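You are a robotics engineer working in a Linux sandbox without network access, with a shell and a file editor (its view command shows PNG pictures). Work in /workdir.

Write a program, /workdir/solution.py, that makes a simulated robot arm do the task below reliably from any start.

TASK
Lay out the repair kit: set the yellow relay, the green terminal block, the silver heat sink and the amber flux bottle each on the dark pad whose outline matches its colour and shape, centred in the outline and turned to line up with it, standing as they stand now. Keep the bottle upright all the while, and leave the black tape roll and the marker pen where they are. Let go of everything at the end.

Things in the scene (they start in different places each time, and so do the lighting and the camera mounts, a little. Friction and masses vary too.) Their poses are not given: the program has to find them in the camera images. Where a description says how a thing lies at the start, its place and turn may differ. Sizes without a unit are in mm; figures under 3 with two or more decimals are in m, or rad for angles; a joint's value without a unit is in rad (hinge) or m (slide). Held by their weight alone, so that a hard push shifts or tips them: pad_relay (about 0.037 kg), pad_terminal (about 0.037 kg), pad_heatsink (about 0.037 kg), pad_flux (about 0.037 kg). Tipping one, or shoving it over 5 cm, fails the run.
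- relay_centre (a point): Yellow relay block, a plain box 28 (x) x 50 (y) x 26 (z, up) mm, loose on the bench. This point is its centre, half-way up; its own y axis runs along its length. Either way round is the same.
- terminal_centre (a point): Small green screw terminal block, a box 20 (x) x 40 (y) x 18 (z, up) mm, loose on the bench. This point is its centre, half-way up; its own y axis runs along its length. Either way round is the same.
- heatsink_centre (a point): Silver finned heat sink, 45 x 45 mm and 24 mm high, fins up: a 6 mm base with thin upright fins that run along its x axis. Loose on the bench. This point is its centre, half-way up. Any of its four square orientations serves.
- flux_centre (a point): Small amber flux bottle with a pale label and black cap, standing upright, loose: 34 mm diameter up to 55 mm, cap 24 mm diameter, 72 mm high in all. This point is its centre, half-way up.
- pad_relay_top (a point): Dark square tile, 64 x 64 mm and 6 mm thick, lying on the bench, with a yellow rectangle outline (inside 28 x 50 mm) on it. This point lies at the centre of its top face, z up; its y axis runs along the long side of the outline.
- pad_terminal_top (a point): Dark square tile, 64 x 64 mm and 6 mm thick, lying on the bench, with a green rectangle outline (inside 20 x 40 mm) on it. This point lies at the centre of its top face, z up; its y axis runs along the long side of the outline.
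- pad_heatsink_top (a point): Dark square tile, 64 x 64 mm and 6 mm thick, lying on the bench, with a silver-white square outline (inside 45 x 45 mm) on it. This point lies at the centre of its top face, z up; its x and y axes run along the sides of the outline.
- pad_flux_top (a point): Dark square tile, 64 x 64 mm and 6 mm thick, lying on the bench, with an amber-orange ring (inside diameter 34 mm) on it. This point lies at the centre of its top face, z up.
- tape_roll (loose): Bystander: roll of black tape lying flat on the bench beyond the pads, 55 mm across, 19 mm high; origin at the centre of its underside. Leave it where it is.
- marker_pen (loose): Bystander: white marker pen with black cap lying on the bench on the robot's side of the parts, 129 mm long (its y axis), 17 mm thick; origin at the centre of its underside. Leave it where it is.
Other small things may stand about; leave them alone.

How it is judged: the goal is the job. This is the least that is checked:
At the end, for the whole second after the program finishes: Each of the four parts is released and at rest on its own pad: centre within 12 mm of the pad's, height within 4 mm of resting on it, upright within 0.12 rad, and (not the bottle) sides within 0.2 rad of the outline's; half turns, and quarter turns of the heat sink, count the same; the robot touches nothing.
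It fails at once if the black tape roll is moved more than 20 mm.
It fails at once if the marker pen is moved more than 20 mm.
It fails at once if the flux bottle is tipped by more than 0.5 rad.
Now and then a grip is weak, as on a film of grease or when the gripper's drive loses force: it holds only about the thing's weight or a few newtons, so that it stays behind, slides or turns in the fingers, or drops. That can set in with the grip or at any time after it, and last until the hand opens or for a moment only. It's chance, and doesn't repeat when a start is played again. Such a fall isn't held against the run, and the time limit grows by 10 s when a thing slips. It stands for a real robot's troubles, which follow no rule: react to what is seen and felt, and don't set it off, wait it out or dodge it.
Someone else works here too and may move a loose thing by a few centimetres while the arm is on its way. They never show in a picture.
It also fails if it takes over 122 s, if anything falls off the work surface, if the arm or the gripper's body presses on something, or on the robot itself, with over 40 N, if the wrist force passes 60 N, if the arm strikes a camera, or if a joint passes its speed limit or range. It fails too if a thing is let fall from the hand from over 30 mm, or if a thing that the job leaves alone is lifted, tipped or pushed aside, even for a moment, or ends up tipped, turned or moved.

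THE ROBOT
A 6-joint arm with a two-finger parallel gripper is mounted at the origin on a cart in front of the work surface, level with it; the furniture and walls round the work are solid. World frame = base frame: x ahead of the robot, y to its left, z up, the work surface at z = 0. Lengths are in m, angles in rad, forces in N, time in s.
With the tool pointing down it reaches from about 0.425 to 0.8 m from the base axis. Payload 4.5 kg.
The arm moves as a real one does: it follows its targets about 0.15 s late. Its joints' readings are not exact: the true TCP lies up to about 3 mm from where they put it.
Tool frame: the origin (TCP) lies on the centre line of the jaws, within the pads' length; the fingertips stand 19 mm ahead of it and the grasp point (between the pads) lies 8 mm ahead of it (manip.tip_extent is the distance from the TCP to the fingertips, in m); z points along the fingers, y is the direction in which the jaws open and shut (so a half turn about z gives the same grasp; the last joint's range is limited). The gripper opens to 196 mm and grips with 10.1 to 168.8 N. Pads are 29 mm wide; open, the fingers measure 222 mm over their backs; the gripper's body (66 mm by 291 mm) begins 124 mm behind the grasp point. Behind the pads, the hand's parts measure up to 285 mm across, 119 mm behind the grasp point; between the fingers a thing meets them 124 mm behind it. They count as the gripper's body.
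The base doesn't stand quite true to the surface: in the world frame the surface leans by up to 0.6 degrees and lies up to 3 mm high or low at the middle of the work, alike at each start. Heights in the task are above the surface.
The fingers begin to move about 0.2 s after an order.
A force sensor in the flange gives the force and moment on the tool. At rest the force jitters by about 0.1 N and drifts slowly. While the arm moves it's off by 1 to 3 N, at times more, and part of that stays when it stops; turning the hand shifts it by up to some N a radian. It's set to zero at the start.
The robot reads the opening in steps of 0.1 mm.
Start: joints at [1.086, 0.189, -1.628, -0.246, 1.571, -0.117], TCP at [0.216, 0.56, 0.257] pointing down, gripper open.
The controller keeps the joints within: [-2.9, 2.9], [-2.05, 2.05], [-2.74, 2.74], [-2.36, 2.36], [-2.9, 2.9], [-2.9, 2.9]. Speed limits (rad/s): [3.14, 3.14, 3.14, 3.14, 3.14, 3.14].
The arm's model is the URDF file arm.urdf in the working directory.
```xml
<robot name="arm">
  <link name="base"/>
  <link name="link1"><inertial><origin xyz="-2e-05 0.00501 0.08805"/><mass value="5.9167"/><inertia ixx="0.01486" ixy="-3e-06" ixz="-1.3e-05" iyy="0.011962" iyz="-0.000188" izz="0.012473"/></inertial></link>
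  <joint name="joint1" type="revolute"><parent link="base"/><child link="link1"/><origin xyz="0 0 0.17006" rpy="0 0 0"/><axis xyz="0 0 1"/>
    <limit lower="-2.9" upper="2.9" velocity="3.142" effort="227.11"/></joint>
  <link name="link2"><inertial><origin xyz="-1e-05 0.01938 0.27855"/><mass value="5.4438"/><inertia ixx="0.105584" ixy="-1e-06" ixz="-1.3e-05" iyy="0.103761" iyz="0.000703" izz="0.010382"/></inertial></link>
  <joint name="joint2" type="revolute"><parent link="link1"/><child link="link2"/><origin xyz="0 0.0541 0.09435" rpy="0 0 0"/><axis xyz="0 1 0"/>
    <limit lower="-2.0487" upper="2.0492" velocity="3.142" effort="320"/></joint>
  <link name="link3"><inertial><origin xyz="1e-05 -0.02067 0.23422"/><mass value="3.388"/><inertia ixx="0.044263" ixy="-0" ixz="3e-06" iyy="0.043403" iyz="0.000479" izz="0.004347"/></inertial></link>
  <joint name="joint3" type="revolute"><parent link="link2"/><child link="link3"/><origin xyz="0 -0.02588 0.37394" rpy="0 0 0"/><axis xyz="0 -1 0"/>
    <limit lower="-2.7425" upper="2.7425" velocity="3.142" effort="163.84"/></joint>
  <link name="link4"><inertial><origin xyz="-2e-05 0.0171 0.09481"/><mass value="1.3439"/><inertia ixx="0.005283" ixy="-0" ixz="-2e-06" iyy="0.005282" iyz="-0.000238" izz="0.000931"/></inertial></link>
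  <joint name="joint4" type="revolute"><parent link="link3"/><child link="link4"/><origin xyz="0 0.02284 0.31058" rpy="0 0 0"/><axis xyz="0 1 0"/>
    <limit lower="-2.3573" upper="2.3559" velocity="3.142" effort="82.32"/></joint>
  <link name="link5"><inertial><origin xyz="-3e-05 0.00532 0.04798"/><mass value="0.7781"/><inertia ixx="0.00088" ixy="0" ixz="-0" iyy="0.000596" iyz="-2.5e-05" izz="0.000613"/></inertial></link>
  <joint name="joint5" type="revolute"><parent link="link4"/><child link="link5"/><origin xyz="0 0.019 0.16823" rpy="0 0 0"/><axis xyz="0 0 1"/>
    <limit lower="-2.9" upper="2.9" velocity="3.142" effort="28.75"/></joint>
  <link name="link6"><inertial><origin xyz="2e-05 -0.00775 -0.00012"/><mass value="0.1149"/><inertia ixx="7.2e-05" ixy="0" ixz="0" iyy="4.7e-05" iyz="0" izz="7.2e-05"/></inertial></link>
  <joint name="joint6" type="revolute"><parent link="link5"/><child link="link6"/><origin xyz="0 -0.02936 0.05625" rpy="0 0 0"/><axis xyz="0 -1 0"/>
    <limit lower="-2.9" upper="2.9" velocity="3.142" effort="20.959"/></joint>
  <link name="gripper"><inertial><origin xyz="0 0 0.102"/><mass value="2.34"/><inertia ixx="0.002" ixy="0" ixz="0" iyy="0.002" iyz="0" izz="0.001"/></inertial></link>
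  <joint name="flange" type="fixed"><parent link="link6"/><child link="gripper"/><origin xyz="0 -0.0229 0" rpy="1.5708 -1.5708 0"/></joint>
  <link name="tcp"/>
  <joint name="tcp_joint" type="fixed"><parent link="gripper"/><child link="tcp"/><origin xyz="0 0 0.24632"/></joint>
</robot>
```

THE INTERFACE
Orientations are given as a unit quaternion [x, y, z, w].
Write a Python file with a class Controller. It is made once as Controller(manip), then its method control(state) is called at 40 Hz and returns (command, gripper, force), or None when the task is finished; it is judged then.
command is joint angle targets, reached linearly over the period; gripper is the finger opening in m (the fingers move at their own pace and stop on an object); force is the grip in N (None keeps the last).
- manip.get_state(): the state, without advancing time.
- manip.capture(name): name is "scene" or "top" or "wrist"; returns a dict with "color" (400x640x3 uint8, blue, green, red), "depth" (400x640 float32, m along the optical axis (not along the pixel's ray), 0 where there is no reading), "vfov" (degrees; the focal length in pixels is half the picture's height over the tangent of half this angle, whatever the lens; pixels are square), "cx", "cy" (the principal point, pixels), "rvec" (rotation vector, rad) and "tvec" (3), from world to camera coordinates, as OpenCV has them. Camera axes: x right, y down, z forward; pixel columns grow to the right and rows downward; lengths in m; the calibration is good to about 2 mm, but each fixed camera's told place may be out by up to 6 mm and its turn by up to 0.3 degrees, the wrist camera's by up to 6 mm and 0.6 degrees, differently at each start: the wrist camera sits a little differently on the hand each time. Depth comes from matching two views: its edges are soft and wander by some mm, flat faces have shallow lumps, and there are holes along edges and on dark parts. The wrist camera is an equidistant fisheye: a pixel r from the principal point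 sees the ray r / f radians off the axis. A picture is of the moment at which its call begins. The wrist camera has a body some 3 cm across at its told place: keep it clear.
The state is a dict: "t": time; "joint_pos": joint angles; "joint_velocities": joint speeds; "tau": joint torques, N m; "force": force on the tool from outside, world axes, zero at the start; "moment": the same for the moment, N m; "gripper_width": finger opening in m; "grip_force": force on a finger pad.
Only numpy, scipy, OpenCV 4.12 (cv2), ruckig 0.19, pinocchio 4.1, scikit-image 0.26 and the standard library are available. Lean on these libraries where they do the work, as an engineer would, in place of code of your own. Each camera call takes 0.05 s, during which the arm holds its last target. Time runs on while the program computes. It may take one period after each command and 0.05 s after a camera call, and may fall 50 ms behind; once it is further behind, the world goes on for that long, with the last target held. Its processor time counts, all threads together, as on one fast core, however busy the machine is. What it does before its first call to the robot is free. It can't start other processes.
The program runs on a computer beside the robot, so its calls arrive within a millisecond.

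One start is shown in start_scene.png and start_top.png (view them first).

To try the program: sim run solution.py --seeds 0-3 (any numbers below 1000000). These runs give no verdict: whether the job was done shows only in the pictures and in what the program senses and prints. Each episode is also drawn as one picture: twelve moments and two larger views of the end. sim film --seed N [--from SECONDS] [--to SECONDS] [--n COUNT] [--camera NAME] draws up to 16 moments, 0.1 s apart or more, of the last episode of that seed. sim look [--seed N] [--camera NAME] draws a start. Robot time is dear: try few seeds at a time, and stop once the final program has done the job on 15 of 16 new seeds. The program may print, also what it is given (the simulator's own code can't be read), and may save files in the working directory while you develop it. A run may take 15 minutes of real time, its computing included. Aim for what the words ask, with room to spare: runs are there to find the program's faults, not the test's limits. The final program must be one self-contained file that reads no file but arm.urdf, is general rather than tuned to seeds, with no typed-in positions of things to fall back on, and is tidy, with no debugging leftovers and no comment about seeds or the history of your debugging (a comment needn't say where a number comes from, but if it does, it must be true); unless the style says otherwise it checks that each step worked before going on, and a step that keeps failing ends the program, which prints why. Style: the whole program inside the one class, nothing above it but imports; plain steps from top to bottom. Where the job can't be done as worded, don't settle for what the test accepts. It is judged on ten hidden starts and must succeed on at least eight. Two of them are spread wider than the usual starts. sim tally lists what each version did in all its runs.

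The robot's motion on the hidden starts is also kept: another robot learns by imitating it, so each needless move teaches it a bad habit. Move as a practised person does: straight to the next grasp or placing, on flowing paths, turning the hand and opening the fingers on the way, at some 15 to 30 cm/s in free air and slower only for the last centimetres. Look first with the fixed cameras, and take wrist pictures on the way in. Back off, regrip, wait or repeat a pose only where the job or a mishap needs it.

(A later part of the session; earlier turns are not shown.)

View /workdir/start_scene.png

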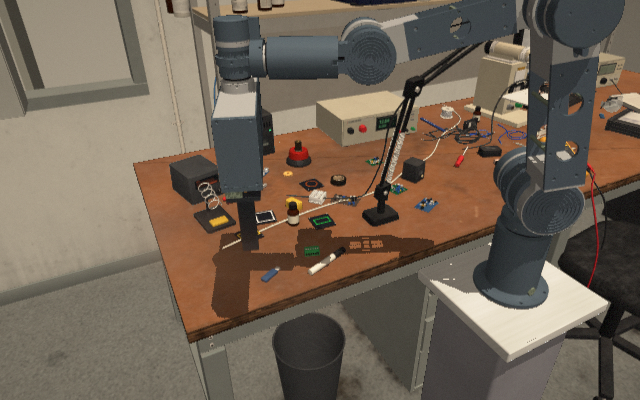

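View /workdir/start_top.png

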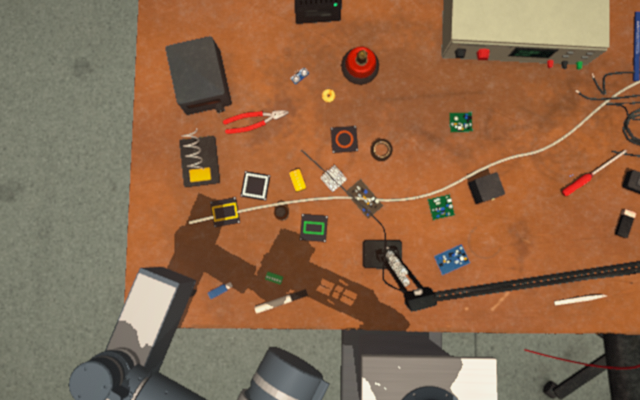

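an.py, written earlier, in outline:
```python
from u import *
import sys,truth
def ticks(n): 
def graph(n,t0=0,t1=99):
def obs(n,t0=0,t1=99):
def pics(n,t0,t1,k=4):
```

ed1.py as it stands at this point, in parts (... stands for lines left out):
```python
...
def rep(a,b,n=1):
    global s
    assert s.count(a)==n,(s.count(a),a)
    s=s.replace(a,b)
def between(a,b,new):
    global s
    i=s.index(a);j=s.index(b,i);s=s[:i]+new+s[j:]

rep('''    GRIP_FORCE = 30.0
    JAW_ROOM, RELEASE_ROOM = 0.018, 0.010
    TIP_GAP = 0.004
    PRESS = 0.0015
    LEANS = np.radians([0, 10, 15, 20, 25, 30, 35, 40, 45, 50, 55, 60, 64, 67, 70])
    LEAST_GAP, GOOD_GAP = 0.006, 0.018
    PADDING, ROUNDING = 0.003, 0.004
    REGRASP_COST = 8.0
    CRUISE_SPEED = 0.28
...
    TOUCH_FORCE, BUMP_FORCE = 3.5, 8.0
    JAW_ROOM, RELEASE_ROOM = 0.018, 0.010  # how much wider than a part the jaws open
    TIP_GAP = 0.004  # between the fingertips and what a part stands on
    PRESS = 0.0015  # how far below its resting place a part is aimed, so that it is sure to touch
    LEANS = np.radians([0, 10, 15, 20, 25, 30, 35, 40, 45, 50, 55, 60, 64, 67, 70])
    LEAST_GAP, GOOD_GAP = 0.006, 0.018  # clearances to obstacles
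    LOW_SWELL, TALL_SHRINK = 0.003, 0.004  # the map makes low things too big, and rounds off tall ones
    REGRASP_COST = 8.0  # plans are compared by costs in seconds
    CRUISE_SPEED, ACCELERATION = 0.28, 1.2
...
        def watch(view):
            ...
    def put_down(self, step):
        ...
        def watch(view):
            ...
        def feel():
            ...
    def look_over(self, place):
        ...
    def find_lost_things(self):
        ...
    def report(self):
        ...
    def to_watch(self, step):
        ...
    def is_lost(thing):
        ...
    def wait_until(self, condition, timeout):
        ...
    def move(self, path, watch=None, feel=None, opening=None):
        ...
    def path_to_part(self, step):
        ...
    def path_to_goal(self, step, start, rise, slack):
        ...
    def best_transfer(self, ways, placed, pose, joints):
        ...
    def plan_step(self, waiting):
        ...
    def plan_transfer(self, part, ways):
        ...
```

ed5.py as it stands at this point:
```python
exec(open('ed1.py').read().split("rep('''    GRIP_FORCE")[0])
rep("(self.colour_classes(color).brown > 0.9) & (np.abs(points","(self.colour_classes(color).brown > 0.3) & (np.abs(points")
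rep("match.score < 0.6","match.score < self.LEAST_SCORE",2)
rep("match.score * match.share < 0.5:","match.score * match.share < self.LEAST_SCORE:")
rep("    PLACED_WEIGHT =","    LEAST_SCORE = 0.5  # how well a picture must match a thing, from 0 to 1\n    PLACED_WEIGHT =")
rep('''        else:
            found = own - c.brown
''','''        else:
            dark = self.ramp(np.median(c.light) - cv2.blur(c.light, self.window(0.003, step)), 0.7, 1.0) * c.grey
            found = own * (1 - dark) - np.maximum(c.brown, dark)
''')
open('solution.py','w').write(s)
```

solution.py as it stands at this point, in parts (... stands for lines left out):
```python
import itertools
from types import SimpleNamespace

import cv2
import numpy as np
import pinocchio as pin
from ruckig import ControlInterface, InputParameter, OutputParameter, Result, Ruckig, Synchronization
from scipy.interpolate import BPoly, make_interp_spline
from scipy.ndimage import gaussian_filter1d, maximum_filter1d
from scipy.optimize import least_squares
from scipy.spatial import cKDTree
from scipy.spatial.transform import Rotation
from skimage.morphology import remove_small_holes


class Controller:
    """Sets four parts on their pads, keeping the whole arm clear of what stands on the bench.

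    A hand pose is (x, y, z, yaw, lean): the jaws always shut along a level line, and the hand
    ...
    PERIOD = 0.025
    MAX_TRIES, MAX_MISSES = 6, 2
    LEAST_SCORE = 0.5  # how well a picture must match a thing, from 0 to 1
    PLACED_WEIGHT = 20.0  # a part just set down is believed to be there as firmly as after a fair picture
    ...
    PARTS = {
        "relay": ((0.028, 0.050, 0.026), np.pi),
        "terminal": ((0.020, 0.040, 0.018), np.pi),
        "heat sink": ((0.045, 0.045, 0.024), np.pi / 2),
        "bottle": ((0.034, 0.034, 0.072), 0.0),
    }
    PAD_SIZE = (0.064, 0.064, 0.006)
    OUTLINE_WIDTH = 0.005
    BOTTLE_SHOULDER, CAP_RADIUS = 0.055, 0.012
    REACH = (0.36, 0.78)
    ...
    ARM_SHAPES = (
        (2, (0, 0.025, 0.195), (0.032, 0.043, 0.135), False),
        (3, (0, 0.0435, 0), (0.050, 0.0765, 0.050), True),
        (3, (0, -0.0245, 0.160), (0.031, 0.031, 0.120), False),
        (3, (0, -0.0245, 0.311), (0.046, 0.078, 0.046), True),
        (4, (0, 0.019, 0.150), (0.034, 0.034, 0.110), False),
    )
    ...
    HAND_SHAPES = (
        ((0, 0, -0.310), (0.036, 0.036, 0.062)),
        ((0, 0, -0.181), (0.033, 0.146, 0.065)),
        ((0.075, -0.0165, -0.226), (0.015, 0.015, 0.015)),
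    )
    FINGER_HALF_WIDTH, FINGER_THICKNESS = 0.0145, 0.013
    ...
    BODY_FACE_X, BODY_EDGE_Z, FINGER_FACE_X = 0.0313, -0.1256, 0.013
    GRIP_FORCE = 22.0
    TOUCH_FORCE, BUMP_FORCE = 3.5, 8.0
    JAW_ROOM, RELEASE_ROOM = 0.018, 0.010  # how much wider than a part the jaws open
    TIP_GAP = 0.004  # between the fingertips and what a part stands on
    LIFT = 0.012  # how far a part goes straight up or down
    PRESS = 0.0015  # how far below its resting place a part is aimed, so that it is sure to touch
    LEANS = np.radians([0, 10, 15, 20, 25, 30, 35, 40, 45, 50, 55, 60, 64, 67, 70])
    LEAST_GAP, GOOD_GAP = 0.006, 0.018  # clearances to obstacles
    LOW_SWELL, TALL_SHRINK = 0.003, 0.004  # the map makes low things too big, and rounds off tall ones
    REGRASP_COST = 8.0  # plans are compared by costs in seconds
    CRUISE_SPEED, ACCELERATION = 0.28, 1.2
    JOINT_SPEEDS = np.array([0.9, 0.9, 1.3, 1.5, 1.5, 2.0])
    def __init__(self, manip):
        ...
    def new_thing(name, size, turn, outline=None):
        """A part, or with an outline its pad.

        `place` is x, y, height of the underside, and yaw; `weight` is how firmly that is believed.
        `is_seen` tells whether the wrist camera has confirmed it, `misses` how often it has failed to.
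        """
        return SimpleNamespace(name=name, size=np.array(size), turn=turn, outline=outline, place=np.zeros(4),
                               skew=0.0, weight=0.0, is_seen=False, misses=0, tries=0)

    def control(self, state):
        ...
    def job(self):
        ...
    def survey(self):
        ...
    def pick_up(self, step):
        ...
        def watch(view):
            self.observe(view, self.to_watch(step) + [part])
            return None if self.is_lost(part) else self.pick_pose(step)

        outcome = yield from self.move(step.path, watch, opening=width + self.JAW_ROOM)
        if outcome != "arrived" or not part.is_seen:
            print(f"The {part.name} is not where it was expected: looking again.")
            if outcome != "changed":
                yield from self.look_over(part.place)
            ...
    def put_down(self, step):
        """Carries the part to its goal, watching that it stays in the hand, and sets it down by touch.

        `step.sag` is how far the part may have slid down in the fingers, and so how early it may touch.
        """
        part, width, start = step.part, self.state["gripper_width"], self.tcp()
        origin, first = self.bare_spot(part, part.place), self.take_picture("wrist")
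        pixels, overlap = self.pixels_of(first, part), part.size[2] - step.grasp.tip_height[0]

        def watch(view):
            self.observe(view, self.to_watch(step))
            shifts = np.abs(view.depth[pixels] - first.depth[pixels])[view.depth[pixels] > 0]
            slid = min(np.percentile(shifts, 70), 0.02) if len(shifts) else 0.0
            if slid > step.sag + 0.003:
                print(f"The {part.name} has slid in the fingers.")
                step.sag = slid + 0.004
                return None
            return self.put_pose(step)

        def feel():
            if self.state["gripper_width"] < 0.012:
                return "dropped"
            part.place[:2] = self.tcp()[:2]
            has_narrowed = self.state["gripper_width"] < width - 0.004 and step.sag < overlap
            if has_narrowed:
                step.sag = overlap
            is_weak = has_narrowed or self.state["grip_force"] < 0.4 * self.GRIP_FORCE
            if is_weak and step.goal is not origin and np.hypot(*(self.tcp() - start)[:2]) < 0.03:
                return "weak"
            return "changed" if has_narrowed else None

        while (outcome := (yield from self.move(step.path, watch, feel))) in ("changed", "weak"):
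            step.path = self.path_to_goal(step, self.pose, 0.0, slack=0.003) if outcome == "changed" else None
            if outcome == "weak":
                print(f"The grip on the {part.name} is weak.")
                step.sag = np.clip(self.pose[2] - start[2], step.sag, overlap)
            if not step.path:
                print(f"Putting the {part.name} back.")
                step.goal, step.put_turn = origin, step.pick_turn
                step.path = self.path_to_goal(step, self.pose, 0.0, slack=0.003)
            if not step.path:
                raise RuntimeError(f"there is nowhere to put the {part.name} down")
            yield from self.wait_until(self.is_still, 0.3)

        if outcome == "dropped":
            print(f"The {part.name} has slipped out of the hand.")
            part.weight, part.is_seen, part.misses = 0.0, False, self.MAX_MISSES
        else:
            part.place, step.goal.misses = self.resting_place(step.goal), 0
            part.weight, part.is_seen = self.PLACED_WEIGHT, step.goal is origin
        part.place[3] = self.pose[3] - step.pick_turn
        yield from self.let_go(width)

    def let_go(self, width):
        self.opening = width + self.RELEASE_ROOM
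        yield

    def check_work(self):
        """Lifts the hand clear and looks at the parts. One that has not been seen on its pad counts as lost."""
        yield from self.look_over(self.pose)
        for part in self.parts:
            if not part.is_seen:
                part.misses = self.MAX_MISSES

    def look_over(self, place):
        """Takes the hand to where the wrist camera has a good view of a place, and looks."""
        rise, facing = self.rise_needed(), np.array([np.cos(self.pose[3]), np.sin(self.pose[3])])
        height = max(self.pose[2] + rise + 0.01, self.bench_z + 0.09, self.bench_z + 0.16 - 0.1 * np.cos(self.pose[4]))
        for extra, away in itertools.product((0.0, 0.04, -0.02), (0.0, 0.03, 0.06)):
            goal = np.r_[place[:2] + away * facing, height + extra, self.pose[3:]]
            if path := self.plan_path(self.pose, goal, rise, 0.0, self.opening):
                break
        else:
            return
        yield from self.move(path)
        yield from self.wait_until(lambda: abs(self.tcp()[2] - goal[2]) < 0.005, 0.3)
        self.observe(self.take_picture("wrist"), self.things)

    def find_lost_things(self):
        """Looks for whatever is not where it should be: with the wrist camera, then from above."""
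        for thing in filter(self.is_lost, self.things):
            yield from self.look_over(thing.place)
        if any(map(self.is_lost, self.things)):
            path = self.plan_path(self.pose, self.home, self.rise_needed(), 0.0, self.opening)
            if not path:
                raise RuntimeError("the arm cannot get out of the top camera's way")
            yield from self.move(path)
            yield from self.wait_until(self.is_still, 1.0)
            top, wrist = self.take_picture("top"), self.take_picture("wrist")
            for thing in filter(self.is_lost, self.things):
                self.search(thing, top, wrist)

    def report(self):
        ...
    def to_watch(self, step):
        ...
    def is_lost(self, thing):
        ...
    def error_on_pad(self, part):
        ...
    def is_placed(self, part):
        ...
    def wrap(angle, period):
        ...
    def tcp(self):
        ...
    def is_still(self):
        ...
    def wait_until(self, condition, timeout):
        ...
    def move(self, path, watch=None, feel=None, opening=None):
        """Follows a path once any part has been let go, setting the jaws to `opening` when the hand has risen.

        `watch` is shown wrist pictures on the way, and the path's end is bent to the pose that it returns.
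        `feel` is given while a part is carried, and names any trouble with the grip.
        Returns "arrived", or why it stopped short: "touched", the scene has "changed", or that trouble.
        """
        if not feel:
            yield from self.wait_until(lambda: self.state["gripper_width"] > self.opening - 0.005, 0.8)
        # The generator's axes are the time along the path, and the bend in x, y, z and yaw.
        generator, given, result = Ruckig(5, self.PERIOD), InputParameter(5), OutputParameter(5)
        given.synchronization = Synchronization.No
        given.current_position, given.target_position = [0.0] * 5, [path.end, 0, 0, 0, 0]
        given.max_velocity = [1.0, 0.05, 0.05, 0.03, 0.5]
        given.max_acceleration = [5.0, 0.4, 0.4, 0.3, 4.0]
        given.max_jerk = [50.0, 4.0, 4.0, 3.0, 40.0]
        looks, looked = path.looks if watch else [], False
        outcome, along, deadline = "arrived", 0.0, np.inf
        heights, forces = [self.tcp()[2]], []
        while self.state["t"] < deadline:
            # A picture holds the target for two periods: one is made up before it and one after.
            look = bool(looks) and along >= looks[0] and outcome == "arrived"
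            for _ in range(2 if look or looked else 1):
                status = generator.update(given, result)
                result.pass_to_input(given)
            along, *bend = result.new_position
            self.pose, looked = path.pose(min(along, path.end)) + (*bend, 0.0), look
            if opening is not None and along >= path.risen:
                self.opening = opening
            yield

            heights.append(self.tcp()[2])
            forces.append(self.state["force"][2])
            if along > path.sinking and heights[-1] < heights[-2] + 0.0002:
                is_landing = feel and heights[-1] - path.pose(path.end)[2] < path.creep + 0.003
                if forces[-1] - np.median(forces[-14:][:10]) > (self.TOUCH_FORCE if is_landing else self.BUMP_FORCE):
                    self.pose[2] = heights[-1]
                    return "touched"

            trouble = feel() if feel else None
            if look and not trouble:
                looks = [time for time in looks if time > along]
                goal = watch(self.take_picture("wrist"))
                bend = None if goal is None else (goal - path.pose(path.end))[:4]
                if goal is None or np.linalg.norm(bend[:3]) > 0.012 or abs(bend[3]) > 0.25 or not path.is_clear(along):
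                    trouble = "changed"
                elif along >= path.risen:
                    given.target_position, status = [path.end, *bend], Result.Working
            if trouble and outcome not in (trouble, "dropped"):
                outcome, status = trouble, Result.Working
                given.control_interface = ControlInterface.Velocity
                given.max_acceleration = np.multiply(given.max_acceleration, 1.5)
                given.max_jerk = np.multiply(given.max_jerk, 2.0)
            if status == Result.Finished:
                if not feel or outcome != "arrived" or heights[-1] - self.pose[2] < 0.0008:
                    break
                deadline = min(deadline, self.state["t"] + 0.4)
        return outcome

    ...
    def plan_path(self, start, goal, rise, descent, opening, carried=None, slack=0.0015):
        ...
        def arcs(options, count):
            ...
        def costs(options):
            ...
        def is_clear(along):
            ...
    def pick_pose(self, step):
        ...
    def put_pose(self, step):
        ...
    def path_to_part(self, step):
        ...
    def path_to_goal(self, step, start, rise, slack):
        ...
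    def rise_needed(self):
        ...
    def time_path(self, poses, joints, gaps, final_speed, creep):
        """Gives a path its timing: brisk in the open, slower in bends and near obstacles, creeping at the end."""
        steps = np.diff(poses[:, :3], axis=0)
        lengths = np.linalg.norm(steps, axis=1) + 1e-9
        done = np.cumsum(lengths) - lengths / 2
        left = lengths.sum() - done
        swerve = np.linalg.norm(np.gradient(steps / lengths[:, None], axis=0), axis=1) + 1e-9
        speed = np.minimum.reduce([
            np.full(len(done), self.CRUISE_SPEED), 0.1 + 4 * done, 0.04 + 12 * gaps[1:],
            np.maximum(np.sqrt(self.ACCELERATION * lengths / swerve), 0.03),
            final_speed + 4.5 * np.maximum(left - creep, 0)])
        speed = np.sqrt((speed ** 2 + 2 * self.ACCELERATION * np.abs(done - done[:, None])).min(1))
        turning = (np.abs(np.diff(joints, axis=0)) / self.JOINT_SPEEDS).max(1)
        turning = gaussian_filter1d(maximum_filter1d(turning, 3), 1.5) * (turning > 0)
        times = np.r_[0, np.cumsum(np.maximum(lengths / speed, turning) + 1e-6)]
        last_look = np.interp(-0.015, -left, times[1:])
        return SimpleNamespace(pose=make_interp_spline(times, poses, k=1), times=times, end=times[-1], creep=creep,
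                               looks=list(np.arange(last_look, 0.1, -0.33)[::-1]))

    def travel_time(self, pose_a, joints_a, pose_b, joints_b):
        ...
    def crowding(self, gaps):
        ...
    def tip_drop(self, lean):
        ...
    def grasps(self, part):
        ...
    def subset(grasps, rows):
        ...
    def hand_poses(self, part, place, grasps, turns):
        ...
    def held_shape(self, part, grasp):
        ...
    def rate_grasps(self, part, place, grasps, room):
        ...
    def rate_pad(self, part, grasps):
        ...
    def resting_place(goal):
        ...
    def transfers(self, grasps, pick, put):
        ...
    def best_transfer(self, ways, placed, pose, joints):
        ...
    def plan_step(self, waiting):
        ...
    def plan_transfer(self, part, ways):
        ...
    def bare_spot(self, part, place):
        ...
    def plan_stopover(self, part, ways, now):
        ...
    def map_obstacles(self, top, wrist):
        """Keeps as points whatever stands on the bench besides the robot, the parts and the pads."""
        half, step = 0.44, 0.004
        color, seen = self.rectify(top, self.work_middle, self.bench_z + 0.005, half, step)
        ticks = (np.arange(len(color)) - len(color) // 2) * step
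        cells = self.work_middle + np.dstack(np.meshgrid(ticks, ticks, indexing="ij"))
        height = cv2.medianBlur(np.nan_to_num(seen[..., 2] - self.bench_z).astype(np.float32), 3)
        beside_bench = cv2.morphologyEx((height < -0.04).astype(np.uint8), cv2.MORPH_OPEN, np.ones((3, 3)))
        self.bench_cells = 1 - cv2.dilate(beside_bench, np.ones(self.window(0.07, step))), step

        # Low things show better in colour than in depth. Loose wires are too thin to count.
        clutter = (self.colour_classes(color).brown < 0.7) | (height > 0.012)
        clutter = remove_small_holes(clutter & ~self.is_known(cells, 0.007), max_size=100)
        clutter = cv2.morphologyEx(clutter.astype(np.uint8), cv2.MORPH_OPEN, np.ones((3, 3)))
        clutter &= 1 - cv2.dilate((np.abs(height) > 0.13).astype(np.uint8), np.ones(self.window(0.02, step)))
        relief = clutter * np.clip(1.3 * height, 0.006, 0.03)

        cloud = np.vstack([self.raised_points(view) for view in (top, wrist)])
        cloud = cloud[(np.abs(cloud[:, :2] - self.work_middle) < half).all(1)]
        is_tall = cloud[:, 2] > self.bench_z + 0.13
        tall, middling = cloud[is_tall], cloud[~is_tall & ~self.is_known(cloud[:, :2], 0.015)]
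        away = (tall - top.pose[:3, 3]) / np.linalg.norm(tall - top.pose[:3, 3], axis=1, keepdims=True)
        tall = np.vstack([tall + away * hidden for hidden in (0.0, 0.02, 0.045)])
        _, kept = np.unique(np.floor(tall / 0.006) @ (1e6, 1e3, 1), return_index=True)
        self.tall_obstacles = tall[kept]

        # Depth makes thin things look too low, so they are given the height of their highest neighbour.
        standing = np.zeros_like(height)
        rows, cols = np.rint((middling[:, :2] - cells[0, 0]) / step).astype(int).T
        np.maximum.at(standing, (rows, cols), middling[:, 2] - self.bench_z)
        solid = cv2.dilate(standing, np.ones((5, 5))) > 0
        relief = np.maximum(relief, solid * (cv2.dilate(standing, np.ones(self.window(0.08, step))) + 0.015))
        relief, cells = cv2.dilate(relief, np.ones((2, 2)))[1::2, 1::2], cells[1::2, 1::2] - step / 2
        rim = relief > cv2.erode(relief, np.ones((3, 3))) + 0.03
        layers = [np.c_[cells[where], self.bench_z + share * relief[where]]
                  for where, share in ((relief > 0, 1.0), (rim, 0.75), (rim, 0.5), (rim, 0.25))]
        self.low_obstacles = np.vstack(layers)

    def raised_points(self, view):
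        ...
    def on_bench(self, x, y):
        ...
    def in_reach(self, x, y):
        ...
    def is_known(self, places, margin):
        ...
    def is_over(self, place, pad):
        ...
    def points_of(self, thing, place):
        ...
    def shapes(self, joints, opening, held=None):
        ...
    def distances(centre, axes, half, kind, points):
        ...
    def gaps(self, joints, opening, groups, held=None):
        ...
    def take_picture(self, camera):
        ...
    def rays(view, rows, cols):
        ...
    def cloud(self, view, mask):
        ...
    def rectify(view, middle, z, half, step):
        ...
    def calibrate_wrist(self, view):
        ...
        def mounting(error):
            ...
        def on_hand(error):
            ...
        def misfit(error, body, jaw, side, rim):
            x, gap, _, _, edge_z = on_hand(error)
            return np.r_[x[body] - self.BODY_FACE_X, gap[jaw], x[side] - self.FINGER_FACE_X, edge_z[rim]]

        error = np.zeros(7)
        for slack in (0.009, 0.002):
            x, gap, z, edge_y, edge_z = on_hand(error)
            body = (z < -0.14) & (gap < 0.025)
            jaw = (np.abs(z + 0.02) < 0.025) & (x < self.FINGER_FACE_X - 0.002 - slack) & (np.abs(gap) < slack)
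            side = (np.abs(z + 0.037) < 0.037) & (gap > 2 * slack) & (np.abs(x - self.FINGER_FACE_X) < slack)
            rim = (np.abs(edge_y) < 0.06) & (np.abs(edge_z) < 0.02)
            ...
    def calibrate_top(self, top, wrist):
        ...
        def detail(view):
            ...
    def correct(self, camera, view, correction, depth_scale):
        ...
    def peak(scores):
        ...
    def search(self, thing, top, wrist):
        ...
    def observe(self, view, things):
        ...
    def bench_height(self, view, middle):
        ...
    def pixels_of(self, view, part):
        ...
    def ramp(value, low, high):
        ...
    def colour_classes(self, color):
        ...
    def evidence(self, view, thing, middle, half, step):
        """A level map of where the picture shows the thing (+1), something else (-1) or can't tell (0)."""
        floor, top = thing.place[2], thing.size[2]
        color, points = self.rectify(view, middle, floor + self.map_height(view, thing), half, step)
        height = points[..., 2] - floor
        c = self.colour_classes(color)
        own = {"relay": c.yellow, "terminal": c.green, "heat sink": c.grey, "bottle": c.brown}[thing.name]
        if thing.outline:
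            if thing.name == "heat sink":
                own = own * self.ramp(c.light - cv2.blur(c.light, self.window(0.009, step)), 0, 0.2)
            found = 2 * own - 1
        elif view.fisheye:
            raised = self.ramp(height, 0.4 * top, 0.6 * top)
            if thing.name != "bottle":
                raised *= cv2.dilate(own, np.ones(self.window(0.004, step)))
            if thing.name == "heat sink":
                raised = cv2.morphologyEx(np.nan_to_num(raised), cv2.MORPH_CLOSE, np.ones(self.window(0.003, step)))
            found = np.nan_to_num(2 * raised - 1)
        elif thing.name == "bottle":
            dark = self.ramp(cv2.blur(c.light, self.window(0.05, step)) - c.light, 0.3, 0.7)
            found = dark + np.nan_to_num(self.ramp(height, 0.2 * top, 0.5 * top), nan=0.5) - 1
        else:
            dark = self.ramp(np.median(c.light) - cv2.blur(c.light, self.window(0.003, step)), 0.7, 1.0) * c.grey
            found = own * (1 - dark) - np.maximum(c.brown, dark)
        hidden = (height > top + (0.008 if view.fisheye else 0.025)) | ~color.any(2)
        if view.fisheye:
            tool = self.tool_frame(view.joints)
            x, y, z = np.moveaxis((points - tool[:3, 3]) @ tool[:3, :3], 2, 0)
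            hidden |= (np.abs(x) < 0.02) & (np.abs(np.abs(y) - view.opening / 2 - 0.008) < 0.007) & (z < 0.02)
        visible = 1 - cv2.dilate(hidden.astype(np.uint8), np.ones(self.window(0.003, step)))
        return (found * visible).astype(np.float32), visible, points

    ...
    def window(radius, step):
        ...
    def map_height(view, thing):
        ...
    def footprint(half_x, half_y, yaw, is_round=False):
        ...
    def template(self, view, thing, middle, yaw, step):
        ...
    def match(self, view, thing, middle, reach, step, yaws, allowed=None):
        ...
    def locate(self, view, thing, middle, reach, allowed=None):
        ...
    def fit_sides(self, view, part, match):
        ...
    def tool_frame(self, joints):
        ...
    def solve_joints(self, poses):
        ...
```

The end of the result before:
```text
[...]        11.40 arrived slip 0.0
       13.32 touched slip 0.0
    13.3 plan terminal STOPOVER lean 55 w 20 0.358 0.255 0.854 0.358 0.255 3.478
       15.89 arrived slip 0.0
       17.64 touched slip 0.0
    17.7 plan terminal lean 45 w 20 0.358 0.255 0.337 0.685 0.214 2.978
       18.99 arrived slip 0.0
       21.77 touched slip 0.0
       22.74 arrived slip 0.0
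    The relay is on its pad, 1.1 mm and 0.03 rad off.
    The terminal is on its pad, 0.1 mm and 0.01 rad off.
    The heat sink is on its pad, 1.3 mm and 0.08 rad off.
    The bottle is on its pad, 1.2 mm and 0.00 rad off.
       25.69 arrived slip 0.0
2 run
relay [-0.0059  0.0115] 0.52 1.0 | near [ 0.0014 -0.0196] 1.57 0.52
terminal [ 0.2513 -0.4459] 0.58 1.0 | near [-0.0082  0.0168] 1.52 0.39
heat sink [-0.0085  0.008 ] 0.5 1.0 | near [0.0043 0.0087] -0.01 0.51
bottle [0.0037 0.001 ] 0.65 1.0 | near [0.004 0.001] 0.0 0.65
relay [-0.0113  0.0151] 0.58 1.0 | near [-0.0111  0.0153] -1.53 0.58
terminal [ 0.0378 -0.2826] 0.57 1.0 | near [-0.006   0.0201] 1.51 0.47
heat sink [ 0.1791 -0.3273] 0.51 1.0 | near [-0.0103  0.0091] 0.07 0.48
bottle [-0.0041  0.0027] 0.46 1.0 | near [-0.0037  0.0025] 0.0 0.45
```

```bash
cd /workdir && export OMP_NUM_THREADS=1 OPENBLAS_NUM_THREADS=1 && python3 -c "
from an import *
L,T=ticks(57644)
for x in T:
    f=x[1]['force']
    if np.linalg.norm(f)>6: print('%.2f'%x[1]['t'],np.round(f,1),fk(x[1]['joint_pos'])[:3,3].round(4),x[2].round(4),x[1]['gripper_width'])
obs(57644,13,22)
graph(57644,13,23)"
```

View /workdir/m.png

```text
4.91 [-3.3  0.4  8.1] [0.5315 0.2585 0.035 ] [0.5312 0.2583 0.035  1.3527 0.5236] 0.043053999999999995
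4.93 [-2.2 -0.3  7.4] [0.5319 0.2585 0.0349] [0.5312 0.2583 0.035  1.3527 0.5236] 0.043053999999999995
13.32 [-2.9 -1.1 13.1] [0.5124 0.4186 0.0515] [0.5126 0.4182 0.0515 1.0472 0.2618] 0.033063
13.35 [-0.6 -0.1  6.4] [0.5127 0.4188 0.0515] [0.5126 0.4182 0.0515 1.0472 0.2618] 0.033063
13.52 [0.1 0.6 6.3] [0.513  0.4189 0.0515] [0.5126 0.4182 0.0515 1.0472 0.2618] 0.033063
14.64 [-5.7 -1.6 -1.3] [0.4496 0.3553 0.1203] [0.4235 0.3298 0.1124 1.8144 0.6497] 0.038007
15.17 [-4.  -1.9 -4.3] [0.3796 0.2861 0.0871] [0.3647 0.2709 0.0758 2.261  0.9072] 0.038007
15.52 [-4.  -4.5 -2.3] [0.3559 0.2617 0.0588] [0.3531 0.2585 0.04   2.3578 0.9599] 0.038007
15.54 [-3.8 -4.6 -3.3] [0.3553 0.2609 0.0558] [0.3531 0.2585 0.0359 2.3578 0.9599] 0.038007
17.64 [-7.1 -2.5 11.9] [0.3553 0.2609 0.0282] [0.3554 0.261  0.0282 1.9076 0.9599] 0.019673
17.67 [-6.5 -2.7 18.3] [0.3557 0.2611 0.0282] [0.3554 0.261  0.0282 1.9076 0.9599] 0.019673
17.69 [-7.5 -2.5 19.4] [0.3562 0.2612 0.0281] [0.3554 0.261  0.0282 1.9076 0.9599] 0.019673
17.72 [-5.8 -3.2 14. ] [0.3563 0.2612 0.0282] [0.3554 0.261  0.0282 1.9076 0.9599] 0.019673
17.74 [-6.1 -3.1 13.3] [0.3563 0.2613 0.0282] [0.3554 0.261  0.0282 1.9076 0.9599] 0.019673
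17.77 [-5.8 -2.9 11.9] [0.3563 0.2612 0.0282] [0.3554 0.261  0.0282 1.9076 0.9599] 0.019673
17.79 [-4.8 -2.   9.6] [0.3563 0.2612 0.0282] [0.3554 0.261  0.0282 1.9076 0.9599] 0.019673
17.82 [-3.8 -1.6  8. ] [0.3563 0.2612 0.0282] [0.3554 0.261  0.0282 1.9076 0.9599] 0.019673
17.84 [-3.1 -1.6  6.6] [0.3563 0.2613 0.0282] [0.3554 0.261  0.0282 1.9076 0.9599] 0.019673
19.79 [-5.  -2.  -2.8] [0.3588 0.2595 0.0446] [0.3847 0.261  0.062  1.8709 0.7854] 0.019673
19.84 [-5.2 -2.5 -2.1] [0.3641 0.26   0.0499] [0.3971 0.2612 0.0651 1.8519 0.7854] 0.019673
19.87 [-6.2 -1.6 -3.7] [0.3679 0.2602 0.0525] [0.4034 0.2613 0.0663 1.8422 0.7854] 0.019673
13.92 
14.24 rela(0.1 -0.1 -0.0 -0) bott(-0.1 0.5 0.3 0)
14.57 rela(-0.7 -0.5 0.0 -0) bott(-0.6 0.1 0.1 0) term(-0.5 0.0 0.5 0)
14.89 rela(0.3 -0.0 0.1 -0) heat(0.1 0.4 -0.1 -0) bott(0.2 -0.9 0.1 0) term(0.1 -0.5 -0.0 -4)
15.22 rela(0.1 0.1 0.0 -0) heat(0.1 0.3 -0.1 -0) bott(0.2 -0.2 -0.0 0) term(0.5 -0.4 -0.0 0)
15.57 term(-0.0 -0.2 -0.1 1)
16.57 
16.92 
17.24 
18.34 term(0.1 -0.1 0.4 0)
18.67 rela(0.2 0.2 0.1 0) heat(0.4 0.6 -0.1 0) bott(0.2 -0.6 0.1 0) term(0.3 -0.1 0.5 0)
19.94 rela(0.5 -0.1 0.1 -2) heat(0.5 0.8 -0.0 -1) bott(0.2 -0.5 0.1 0)
20.27 termP(0.2 0.1 0.0 0) rela(0.2 -0.5 0.2 2) heat(-0.3 -1.8 0.0 -1) bott(0.3 -0.1 -0.0 0)
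20.59 termP(0.3 0.3 -0.1 -0) rela(0.0 0.5 -0.1 2) heat(-0.5 -0.2 -0.1 6)
20.94 termP(0.2 0.4 0.0 -0) rela(0.8 0.4 -0.1 -3) heat(0.1 0.0 -0.2 -3) bott(0.1 0.6 -0.3 0)
21.27 rela(-0.1 0.5 -0.1 0) heat(0.0 0.1 -0.1 -1)
```

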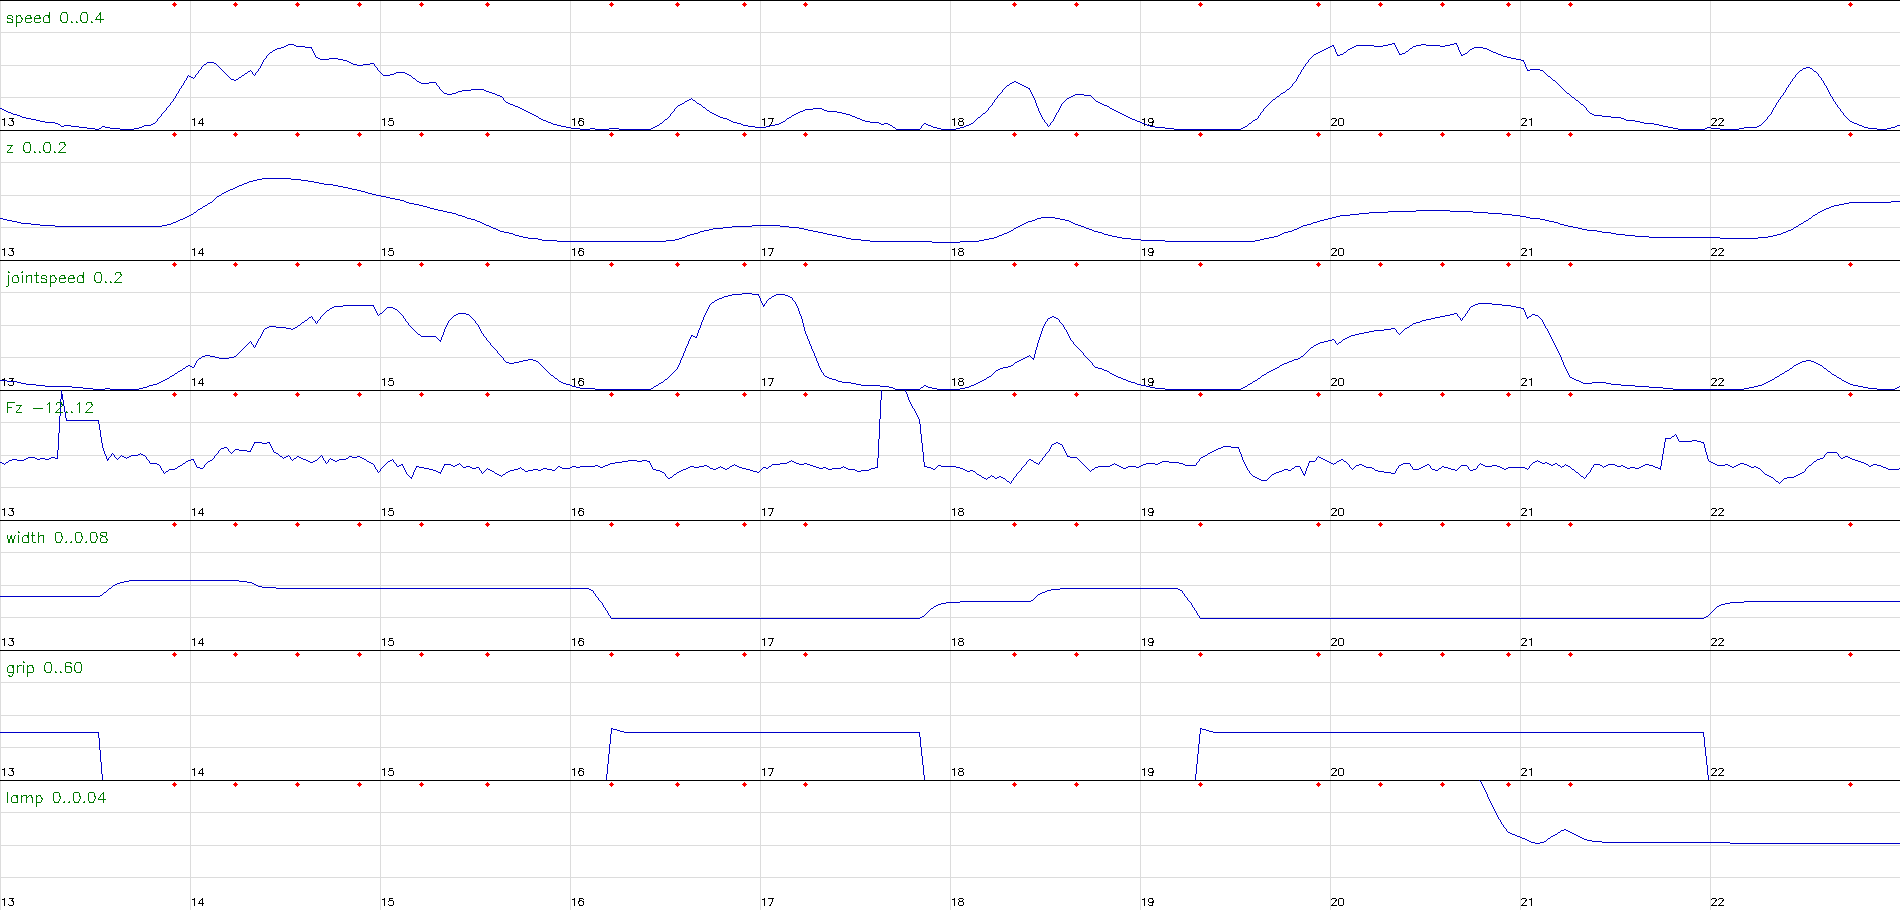

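```bash
cd /workdir && export OMP_NUM_THREADS=1 OPENBLAS_NUM_THREADS=1 && cat > ed6.py <<'E'
exec(open('ed1.py').read().split("rep('''    GRIP_FORCE")[0])
rep('''            dark = self.ramp(np.median(c.light) - cv2.blur(c.light, self.window(0.003, step)), 0.7, 1.0) * c.grey
            found = own * (1 - dark) - np.maximum(c.brown, dark)
''','''            found = own - c.brown
''')
between('    def check_work(','''            if path := self.plan_path(self.pose, goal, rise''','''    def check_work(self):
        """Lifts the hand clear and looks at the parts. One that cannot be seen on its pad counts as lost."""
        yield from self.look_over(self.pose, self.pose[3:])
        for part in self.parts:
            if not part.is_seen:
                yield from self.look_over(part.place, part.attitude)
            if not part.is_seen:
                part.misses = self.MAX_MISSES

    def look_over(self, place, attitude):
        """Takes the hand, with the given yaw and lean, to where its camera has a good view of a place, and looks."""
        rise, facing = self.rise_needed(), np.array([np.cos(attitude[0]), np.sin(attitude[0])])
        height = max(self.pose[2] + rise + 0.01, self.bench_z + max(0.09, 0.16 - 0.1 * np.cos(attitude[1])))
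        for extra, away in itertools.product((0.0, 0.04, -0.02), (0.0, 0.03, 0.06)):
            goal = np.r_[place[:2] + away * facing, height + extra, attitude]
''')
rep("self.look_over(part.place)","self.look_over(part.place, self.pose[3:])")
rep("self.look_over(thing.place)","self.look_over(thing.place, self.pose[3:])")
rep("        part.place[3] = self.pose[3] - step.pick_turn\n","        part.place[3], part.attitude = self.pose[3] - step.pick_turn, self.pose[3:]\n")
rep('''`misses` how often it has failed to.
''','''`misses` how often it has failed to.
        `attitude` is the hand's yaw and lean when it last let go of it.
''')
rep("skew=0.0, weight=0.0, is_seen=False, misses=0, tries=0)","skew=0.0, weight=0.0, is_seen=False, misses=0, tries=0, attitude=np.zeros(2))")
open('solution.py','w').write(s)
E
python3 ed6.py && awk 'length>120' solution.py; sed -n 355,660p solution.py; python3 - <<'E'
import ast,re
s=open('/workdir/solution.py').read();t=ast.parse(s)
print([type(n).__name__ for n in t.body])
for n in re.findall(r'def (\w+)',s)+re.findall(r'\b[A-Z][A-Z_]{3,}\b',s)+['ControlInterface','Synchronization','BPoly','make_interp_spline','gaussian_filter1d','maximum_filter1d','least_squares','cKDTree','remove_small_holes']:
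    if len(re.findall(r'\b'+n+r'\b',s))<2: print('once:',n)
E
```

```text
        return outcome

    # ------------------------------------------------------------------ planning paths

    def plan_path(self, start, goal, rise, descent, opening, carried=None, slack=0.0015):
        """A clear path between hand poses: straight up, over in an arc, and straight down. None if there is none.

        The arc is a Bezier curve whose three inner points are nudged for as long as that pays.
        `carried` is the step whose part is in the hand, and `slack` is how far a clearance may fall short.
        """
        up, distance = np.eye(5)[2], np.hypot(*(goal - start)[:2])
        if distance < 0.01 and not rise:
            descent = min(descent, max(start[2] - goal[2], 0.001))
        low, high = start + rise * up, goal + descent * up
        last = high + up * (min(0.035, distance + rise) if descent else 0.0)
        if carried and not rise:
            last[2] = min(last[2], max(start[2], high[2]))
        first = low + up * (np.clip(last[2] - low[2], 0.02, 0.05) if rise else 0.0)
        inner = np.array([first, (first + last) / 2, last])
        steps = np.diag([0.03, 0.03, 0.02, 0.25, 0.2])[:4 if carried else 5]
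        nudges = [np.outer(points, step) for step in np.vstack([steps, -steps]) if step[2] >= 0
                  for points in ((1, 1, 0), (0, 2, 0), (0, 1, 1))]
        others = [part for part in self.parts if not carried or part is not carried.part]
        groups = [self.low_obstacles, self.tall_obstacles,
                  np.vstack([self.points_of(part, part.place) for part in others])]
        held = self.held_shape(carried.part, carried.grasp) if carried else None

        def arcs(options, count):
            points = np.array([[low, *option, high] for option in options])
            return BPoly(points.transpose(1, 0, 2)[:, None], [0, 1])(np.linspace(0, 1, count))

        def costs(options):
            poses = arcs(options, 27)
            joints, reachable = self.solve_joints(poses.reshape(-1, 5))
            crowding = self.crowding(self.gaps(joints, opening, groups, held)).sum(0) + 20 * ~reachable
            joints, crowding = joints.reshape(27, -1, 6), crowding.reshape(27, -1)[2:-2]
            time = self.travel_time(poses[:-1], joints[:-1], poses[1:], joints[1:]).sum(0)
            return time + crowding.mean(0) + 0.2 * crowding.max(0), crowding.max(0)

        (cost,), (crowding,) = costs([inner])
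        for _ in range(8):
            if crowding < (0.1 if descent else 5.0):
                break
            new_costs, new_crowding = costs(inner + nudges)
            best = new_costs.argmin()
            if new_costs[best] > cost - 0.04:
                break
            inner, cost, crowding = inner + nudges[best], new_costs[best], new_crowding[best]

        rising, sinking = 8, 17
        poses = np.vstack([np.linspace(start, low, rising, endpoint=False), arcs([inner], 65)[:-1, 0],
                           np.linspace(high, goal, sinking)])
        joints, reachable = self.solve_joints(poses)
        gaps = self.gaps(joints[rising:], opening, groups, held)
        # Tall things get twice the room, unless the path's own ends are nearer to them than that.
        wanted = np.minimum((self.LEAST_GAP, 2 * self.LEAST_GAP, self.LEAST_GAP), gaps[:, 0])
        wanted[1] = min(wanted[1], max(gaps[1, -sinking:].min(), self.LEAST_GAP))
        if not reachable[rising:].all() or (gaps.min(1) < wanted - slack).any():
            return None
        final_speed, creep = (0.02, 0.003 + carried.sag) if carried else (0.05 if descent else 0.15, 0.003)
        path = self.time_path(poses, joints, np.pad(gaps[1], (rising, 0), "edge"), final_speed, creep)
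        path.risen, path.sinking = path.times[rising + 3], path.times[-sinking - 2] if descent else np.inf
        planned_for = np.array([part.place[:2] for part in others])

        def is_clear(along):
            """Whether the rest of the path still misses the parts that have been seen to move."""
            moved = [self.points_of(part, part.place) for part, place in zip(others, planned_for)
                     if np.hypot(*(part.place[:2] - place)) > 0.008]
            ahead = joints[path.times >= min(along, path.end)][::-2]
            return not moved or self.gaps(ahead, opening, [[], [], np.vstack(moved)], held)[2].min() > self.LEAST_GAP

        path.is_clear = is_clear
        return path

    def pick_pose(self, step):
        return self.hand_poses(step.part, step.part.place, step.grasp, step.pick_turn)[0]

    def put_pose(self, step):
        place = self.resting_place(step.goal) - (0, 0, self.PRESS, 0)
        return self.hand_poses(step.part, place, step.grasp, step.put_turn)[0]

    def path_to_part(self, step):
        goal = self.pick_pose(step)
        is_around_part = step.part.is_seen and (np.abs(goal - self.pose) < (0.003, 0.003, 0.05, 0.05, 0.01)).all()
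        rise = 0.0 if is_around_part else self.rise_needed()
        descent = step.part.size[2] + 0.01 - step.grasp.tip_height[0]
        return self.plan_path(self.pose, goal, rise, descent, step.grasp.width[0] + self.JAW_ROOM)

    def path_to_goal(self, step, start, rise, slack):
        return self.plan_path(start, self.put_pose(step), rise, self.LIFT + step.sag, step.grasp.width[0], step, slack)

    def rise_needed(self):
        """How far the open hand must go straight up to be above the parts next to it."""
        tips = self.pose[2] - self.tip_drop(self.pose[4])
        near = [part for part in self.parts if np.hypot(*(part.place[:2] - self.pose[:2])) < 0.05]
        return max([part.place[2] + part.size[2] + 0.006 - tips for part in near] + [0.0])

    def time_path(self, poses, joints, gaps, final_speed, creep):
        """Gives a path its timing: brisk in the open, slower in bends and near obstacles, creeping at the end."""
        steps = np.diff(poses[:, :3], axis=0)
        lengths = np.linalg.norm(steps, axis=1) + 1e-9
        done = np.cumsum(lengths) - lengths / 2
        left = lengths.sum() - done
        swerve = np.linalg.norm(np.gradient(steps / lengths[:, None], axis=0), axis=1) + 1e-9
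        speed = np.minimum.reduce([
            np.full(len(done), self.CRUISE_SPEED), 0.1 + 4 * done, 0.04 + 12 * gaps[1:],
            np.maximum(np.sqrt(self.ACCELERATION * lengths / swerve), 0.03),
            final_speed + 4.5 * np.maximum(left - creep, 0)])
        speed = np.sqrt((speed ** 2 + 2 * self.ACCELERATION * np.abs(done - done[:, None])).min(1))
        turning = (np.abs(np.diff(joints, axis=0)) / self.JOINT_SPEEDS).max(1)
        turning = gaussian_filter1d(maximum_filter1d(turning, 3), 1.5) * (turning > 0)
        times = np.r_[0, np.cumsum(np.maximum(lengths / speed, turning) + 1e-6)]
        last_look = np.interp(-0.015, -left, times[1:])
        return SimpleNamespace(pose=make_interp_spline(times, poses, k=1), times=times, end=times[-1], creep=creep,
                               looks=list(np.arange(last_look, 0.1, -0.33)[::-1]))

    def travel_time(self, pose_a, joints_a, pose_b, joints_b):
        """A rough time for going from one hand pose to another."""
        return np.hypot(np.linalg.norm((pose_b - pose_a)[..., :3], axis=-1) / self.CRUISE_SPEED,
                        np.linalg.norm((joints_b - joints_a) / self.JOINT_SPEEDS, axis=-1))

    def crowding(self, gaps):
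        """The cost, in seconds, put on passing this close to something."""
        return (np.maximum(self.GOOD_GAP - gaps, 0) / 0.006) ** 3

    # ------------------------------------------------------------------ planning grasps

    def tip_drop(self, lean):
        """How far the fingers' lowest corner is below the TCP."""
        return self.manip.tip_extent * np.cos(lean) + self.FINGER_HALF_WIDTH * np.sin(lean)

    def grasps(self, part):
        """The ways to hold a part, and for each the hand's turns (from the part's yaw) that give it."""
        rows = []
        for axis in range(2 if part.turn == np.pi else 1):
            for lean in self.LEANS:
                for off_centre in (0.0, 0.008) if part.turn and lean > 0.85 else (0.0,):
                    rows.append((axis, lean, 0.008 * np.sin(lean) + off_centre, 0.6 * axis + lean + 100 * off_centre))
        axis, lean, shift, cost = np.array(rows).T
        return SimpleNamespace(
            lean=lean, shift=shift, cost=cost, width=part.size[axis.astype(int)],
            tip_height=np.full(len(rows), self.TIP_GAP if part.turn else 0.022),
            turns=(1 - axis[:, None]) * np.pi / 2 + np.arange(0, 2 * np.pi - 0.01, part.turn or np.pi / 12))

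    @staticmethod
    def subset(grasps, rows):
        return SimpleNamespace(**{name: values[rows] for name, values in vars(grasps).items()})

    def hand_poses(self, part, place, grasps, turns):
        """The hand's poses for the given grasps and turns when the part stands at `place`."""
        yaw = np.zeros(len(grasps.lean)) + place[3] + turns
        return np.stack([place[0] + grasps.shift * np.cos(yaw), place[1] + grasps.shift * np.sin(yaw),
                         place[2] + grasps.tip_height + self.tip_drop(grasps.lean), yaw, grasps.lean], -1)

    def held_shape(self, part, grasp):
        """The held part as a box in the tool frame: centre, half sizes, turn."""
        lean, width = grasp.lean[0], grasp.width[0]
        turn = Rotation.from_euler("y", lean).as_matrix()
        centre = turn @ (-grasp.shift[0], 0, grasp.tip_height[0] + self.tip_drop(lean) - part.size[2] / 2)
        return centre, np.array([part.size[:2].sum() - width, width, part.size[2]]) / 2, turn

    def rate_grasps(self, part, place, grasps, room):
        """Poses, joints and costs of every grasp and turn at a place: alone, and for each other part's two places."""
        shape = grasps.turns.shape
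        each = self.subset(grasps, np.repeat(np.arange(shape[0]), shape[1]))
        turns = self.wrap(place[3] + grasps.turns.ravel() - np.arctan2(place[1], place[0]), 2 * np.pi)
        turns += np.arctan2(place[1], place[0]) - place[3]
        poses = self.hand_poses(part, place, each, turns)
        joints, usable = self.solve_joints(poses)
        lifted, can_lift = self.solve_joints(poses + (0, 0, 0.03 if part.turn else 0.07, 0, 0))
        usable &= can_lift
        pads = [self.points_of(other.pad, other.pad.place) for other in self.parts
                if not self.is_over(place, other.pad)]
        groups = [self.low_obstacles, self.tall_obstacles, np.vstack(pads)]
        for other in self.parts:
            groups += [self.points_of(other, spot)[:0 if other is part else None]
                       for spot in (other.place, self.resting_place(other.pad))]
        gaps = np.zeros((len(groups), len(poses)))
        opening = each.width[usable] + room
        gaps[:, usable] = self.gaps(joints[usable], opening, groups)
        gaps[:2, usable] = np.minimum(gaps[:2, usable], self.gaps(lifted[usable], opening, groups[:2]))
        gaps[2] *= 2
        costs = np.where(gaps < self.LEAST_GAP, np.inf, self.crowding(gaps)).reshape(-1, *shape)
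        return SimpleNamespace(poses=poses.reshape(*shape, 5), joints=joints.reshape(*shape, 6),
                               turns=turns.reshape(shape), fixed=costs[:3].sum(0),
                               others=costs[3:].reshape(len(self.parts), 2, *shape))

    def rate_pad(self, part, grasps):
        """Rates the grasps at the part's pad. Only if the arm cannot line the part up safely is it skewed a little."""
        options = []
        for skew in (0.0, 0.05, -0.05, 0.1, -0.1) if part.turn else (0.0,):
            put = self.rate_grasps(part, part.pad.place + (0, 0, part.pad.size[2], skew), grasps, self.RELEASE_ROOM)
            options.append((put.fixed.min() + 40 * abs(skew), skew, put))
            if options[0][0] < 4:
                break
        _, part.pad.skew, put = min(options, key=lambda option: option[0])
        return put

    @staticmethod
    def resting_place(goal):
        return goal.place + (0, 0, goal.size[2], goal.skew)

    def transfers(self, grasps, pick, put):
        """Every way of taking a part from one rated place to another, with the cost of its grasp and carry."""
        carry = self.travel_time(pick.poses[:, :, None], pick.joints[:, :, None],
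                                 put.poses[:, None], put.joints[:, None])
        return SimpleNamespace(grasps=grasps, pick=pick, put=put, costs=grasps.cost[:, None, None] + carry)

    def best_transfer(self, ways, placed, pose, joints):
        """The cheapest of the ways once the parts in `placed` have gone, setting out from a pose.

        Returns its cost, its grasp and two turns, and the cost if the two ends did not have to share a grasp.
        """
        pick, put, spots = ways.pick, ways.put, (np.arange(len(placed)), np.array(placed, int))
        pick_cost = pick.fixed + pick.others[spots].sum(0) + self.travel_time(pose, joints, pick.poses, pick.joints)
        put_cost = put.fixed + put.others[spots].sum(0)
        total = ways.costs + pick_cost[:, :, None] + put_cost[:, None]
        best = np.unravel_index(total.argmin(), total.shape)
        return total[best], best, pick_cost.min() + put_cost.min()

    def plan_step(self, waiting):
        """Finds the best order for the parts still waiting, and returns the first transfer of it."""
        options = {}
        for part in waiting:
            grasps = self.grasps(part)
            pick = self.rate_grasps(part, part.place, grasps, self.JAW_ROOM)
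            options[part.name] = self.transfers(grasps, pick, self.rate_pad(part, grasps))
        plans = []
        for order in itertools.permutations(waiting):
            pose, joints, placed, total = self.pose, self.state["joint_pos"], [False] * len(self.parts), 0.0
            for count, part in enumerate(order):
                ways = options[part.name]
                cost, (row, _, col), apart = self.best_transfer(ways, placed, pose, joints)
                if np.isfinite(cost):
                    pose, joints = ways.put.poses[row, col], ways.put.joints[row, col]
                total += min(cost, apart + self.REGRASP_COST, 1000.0 - 100 * count)
                placed[list(self.PARTS).index(part.name)] = True
            plans.append((total, order[0]))
        for part in {part.name: part for _, part in sorted(plans, key=lambda plan: plan[0])}.values():
            if step := self.plan_transfer(part, options[part.name]):
                return step
        raise RuntimeError("the arm cannot move the " + " or the ".join(options) + " without hitting something")

    def plan_transfer(self, part, ways):
        """The cheapest transfer of a part for which there are clear paths: to its pad, or else to a stopover."""
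        now = [False] * len(self.parts), self.pose, self.state["joint_pos"]
        for _ in range(8):
            cost, best, apart = self.best_transfer(ways, *now)
            if not np.isfinite(apart):
                return None
            goal, put = part.pad, ways.put
            if cost > apart + self.REGRASP_COST:
                goal, put, best = self.plan_stopover(part, ways, now)
                if not goal:
                    return None
            row, pick_col, put_col = best
            step = SimpleNamespace(part=part, goal=goal, grasp=self.subset(ways.grasps, [row]), sag=0.0,
                                   pick_turn=ways.pick.turns[row, pick_col], put_turn=put.turns[row, put_col])
            step.path = self.path_to_part(step)
            if step.path and self.path_to_goal(step, self.pick_pose(step), self.LIFT, slack=0.001):
                return step
            ways.pick.fixed[row, pick_col] = np.inf
        return None

    def bare_spot(self, part, place):
        """A goal on the bench itself."""
        spot = self.new_thing(part.name, (0, 0, 0), part.turn)
        spot.place[:] = place
        return spot

    def plan_stopover(self, part, ways, now):
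        """Finds a free spot on the bench where the part can be gripped afresh in a way that suits its pad."""
        grasps, pick, put = ways.grasps, ways.pick, ways.put
        things = [self.points_of(thing, thing.place) for thing in self.things if thing is not part]
        taken = np.vstack([self.low_obstacles] + things)
        spots = part.place[:2] + np.mgrid[-7:8, -7:8].reshape(2, -1).T * 0.03
        room = cKDTree(taken[:, :2]).query(spots)[0]
        spots = spots[(room > np.hypot(*part.size[:2]) / 2 + 0.015) & self.on_bench(*spots.T)]
        detour = 1.2 * np.hypot(*(spots - part.place[:2]).T) + np.hypot(*(spots - part.pad.place[:2]).T)
        put_cost = put.fixed + put.others[:, 0].sum(0) + grasps.cost[:, None]
        rows = np.argsort(put_cost.min(1))[:3]
        few, found = self.subset(grasps, rows), []
        for spot, turn in itertools.product(spots[np.argsort(detour)], (0.0, 0.5) if part.turn else (0.0,)):
            goal = self.bare_spot(part, np.r_[spot, self.bench_z, part.pad.place[3] + turn])
            again = self.rate_grasps(part, goal.place, few, self.JAW_ROOM)
            second = ((again.fixed + again.others[:, 0].sum(0)).min(1) + put_cost[rows].min(1)).min()
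            if np.isfinite(second):
                there = self.rate_grasps(part, goal.place, grasps, self.JAW_ROOM)
                first, best, _ = self.best_transfer(self.transfers(grasps, pick, there), *now)
                if np.isfinite(first):
                    found.append((first + second, goal, there, best))
            if len(found) == 5:
                break
        return min(found, key=lambda option: option[0], default=(None,) * 4)[1:]

    # ------------------------------------------------------------------ obstacles

    def map_obstacles(self, top, wrist):
        """Keeps as points whatever stands on the bench besides the robot, the parts and the pads."""
        half, step = 0.44, 0.004
        color, seen = self.rectify(top, self.work_middle, self.bench_z + 0.005, half, step)
        ticks = (np.arange(len(color)) - len(color) // 2) * step
        cells = self.work_middle + np.dstack(np.meshgrid(ticks, ticks, indexing="ij"))
        height = cv2.medianBlur(np.nan_to_num(seen[..., 2] - self.bench_z).astype(np.float32), 3)
        beside_bench = cv2.morphologyEx((height < -0.04).astype(np.uint8), cv2.MORPH_OPEN, np.ones((3, 3)))
        self.bench_cells = 1 - cv2.dilate(beside_bench, np.ones(self.window(0.07, step))), step
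['Import', 'ImportFrom', 'Import', 'Import', 'Import', 'ImportFrom', 'ImportFrom', 'ImportFrom', 'ImportFrom', 'ImportFrom', 'ImportFrom', 'ImportFrom', 'ClassDef']
once: __init__
once: control
once: INTER_NEAREST
once: INTER_LINEAR
once: INTER_AREA
```

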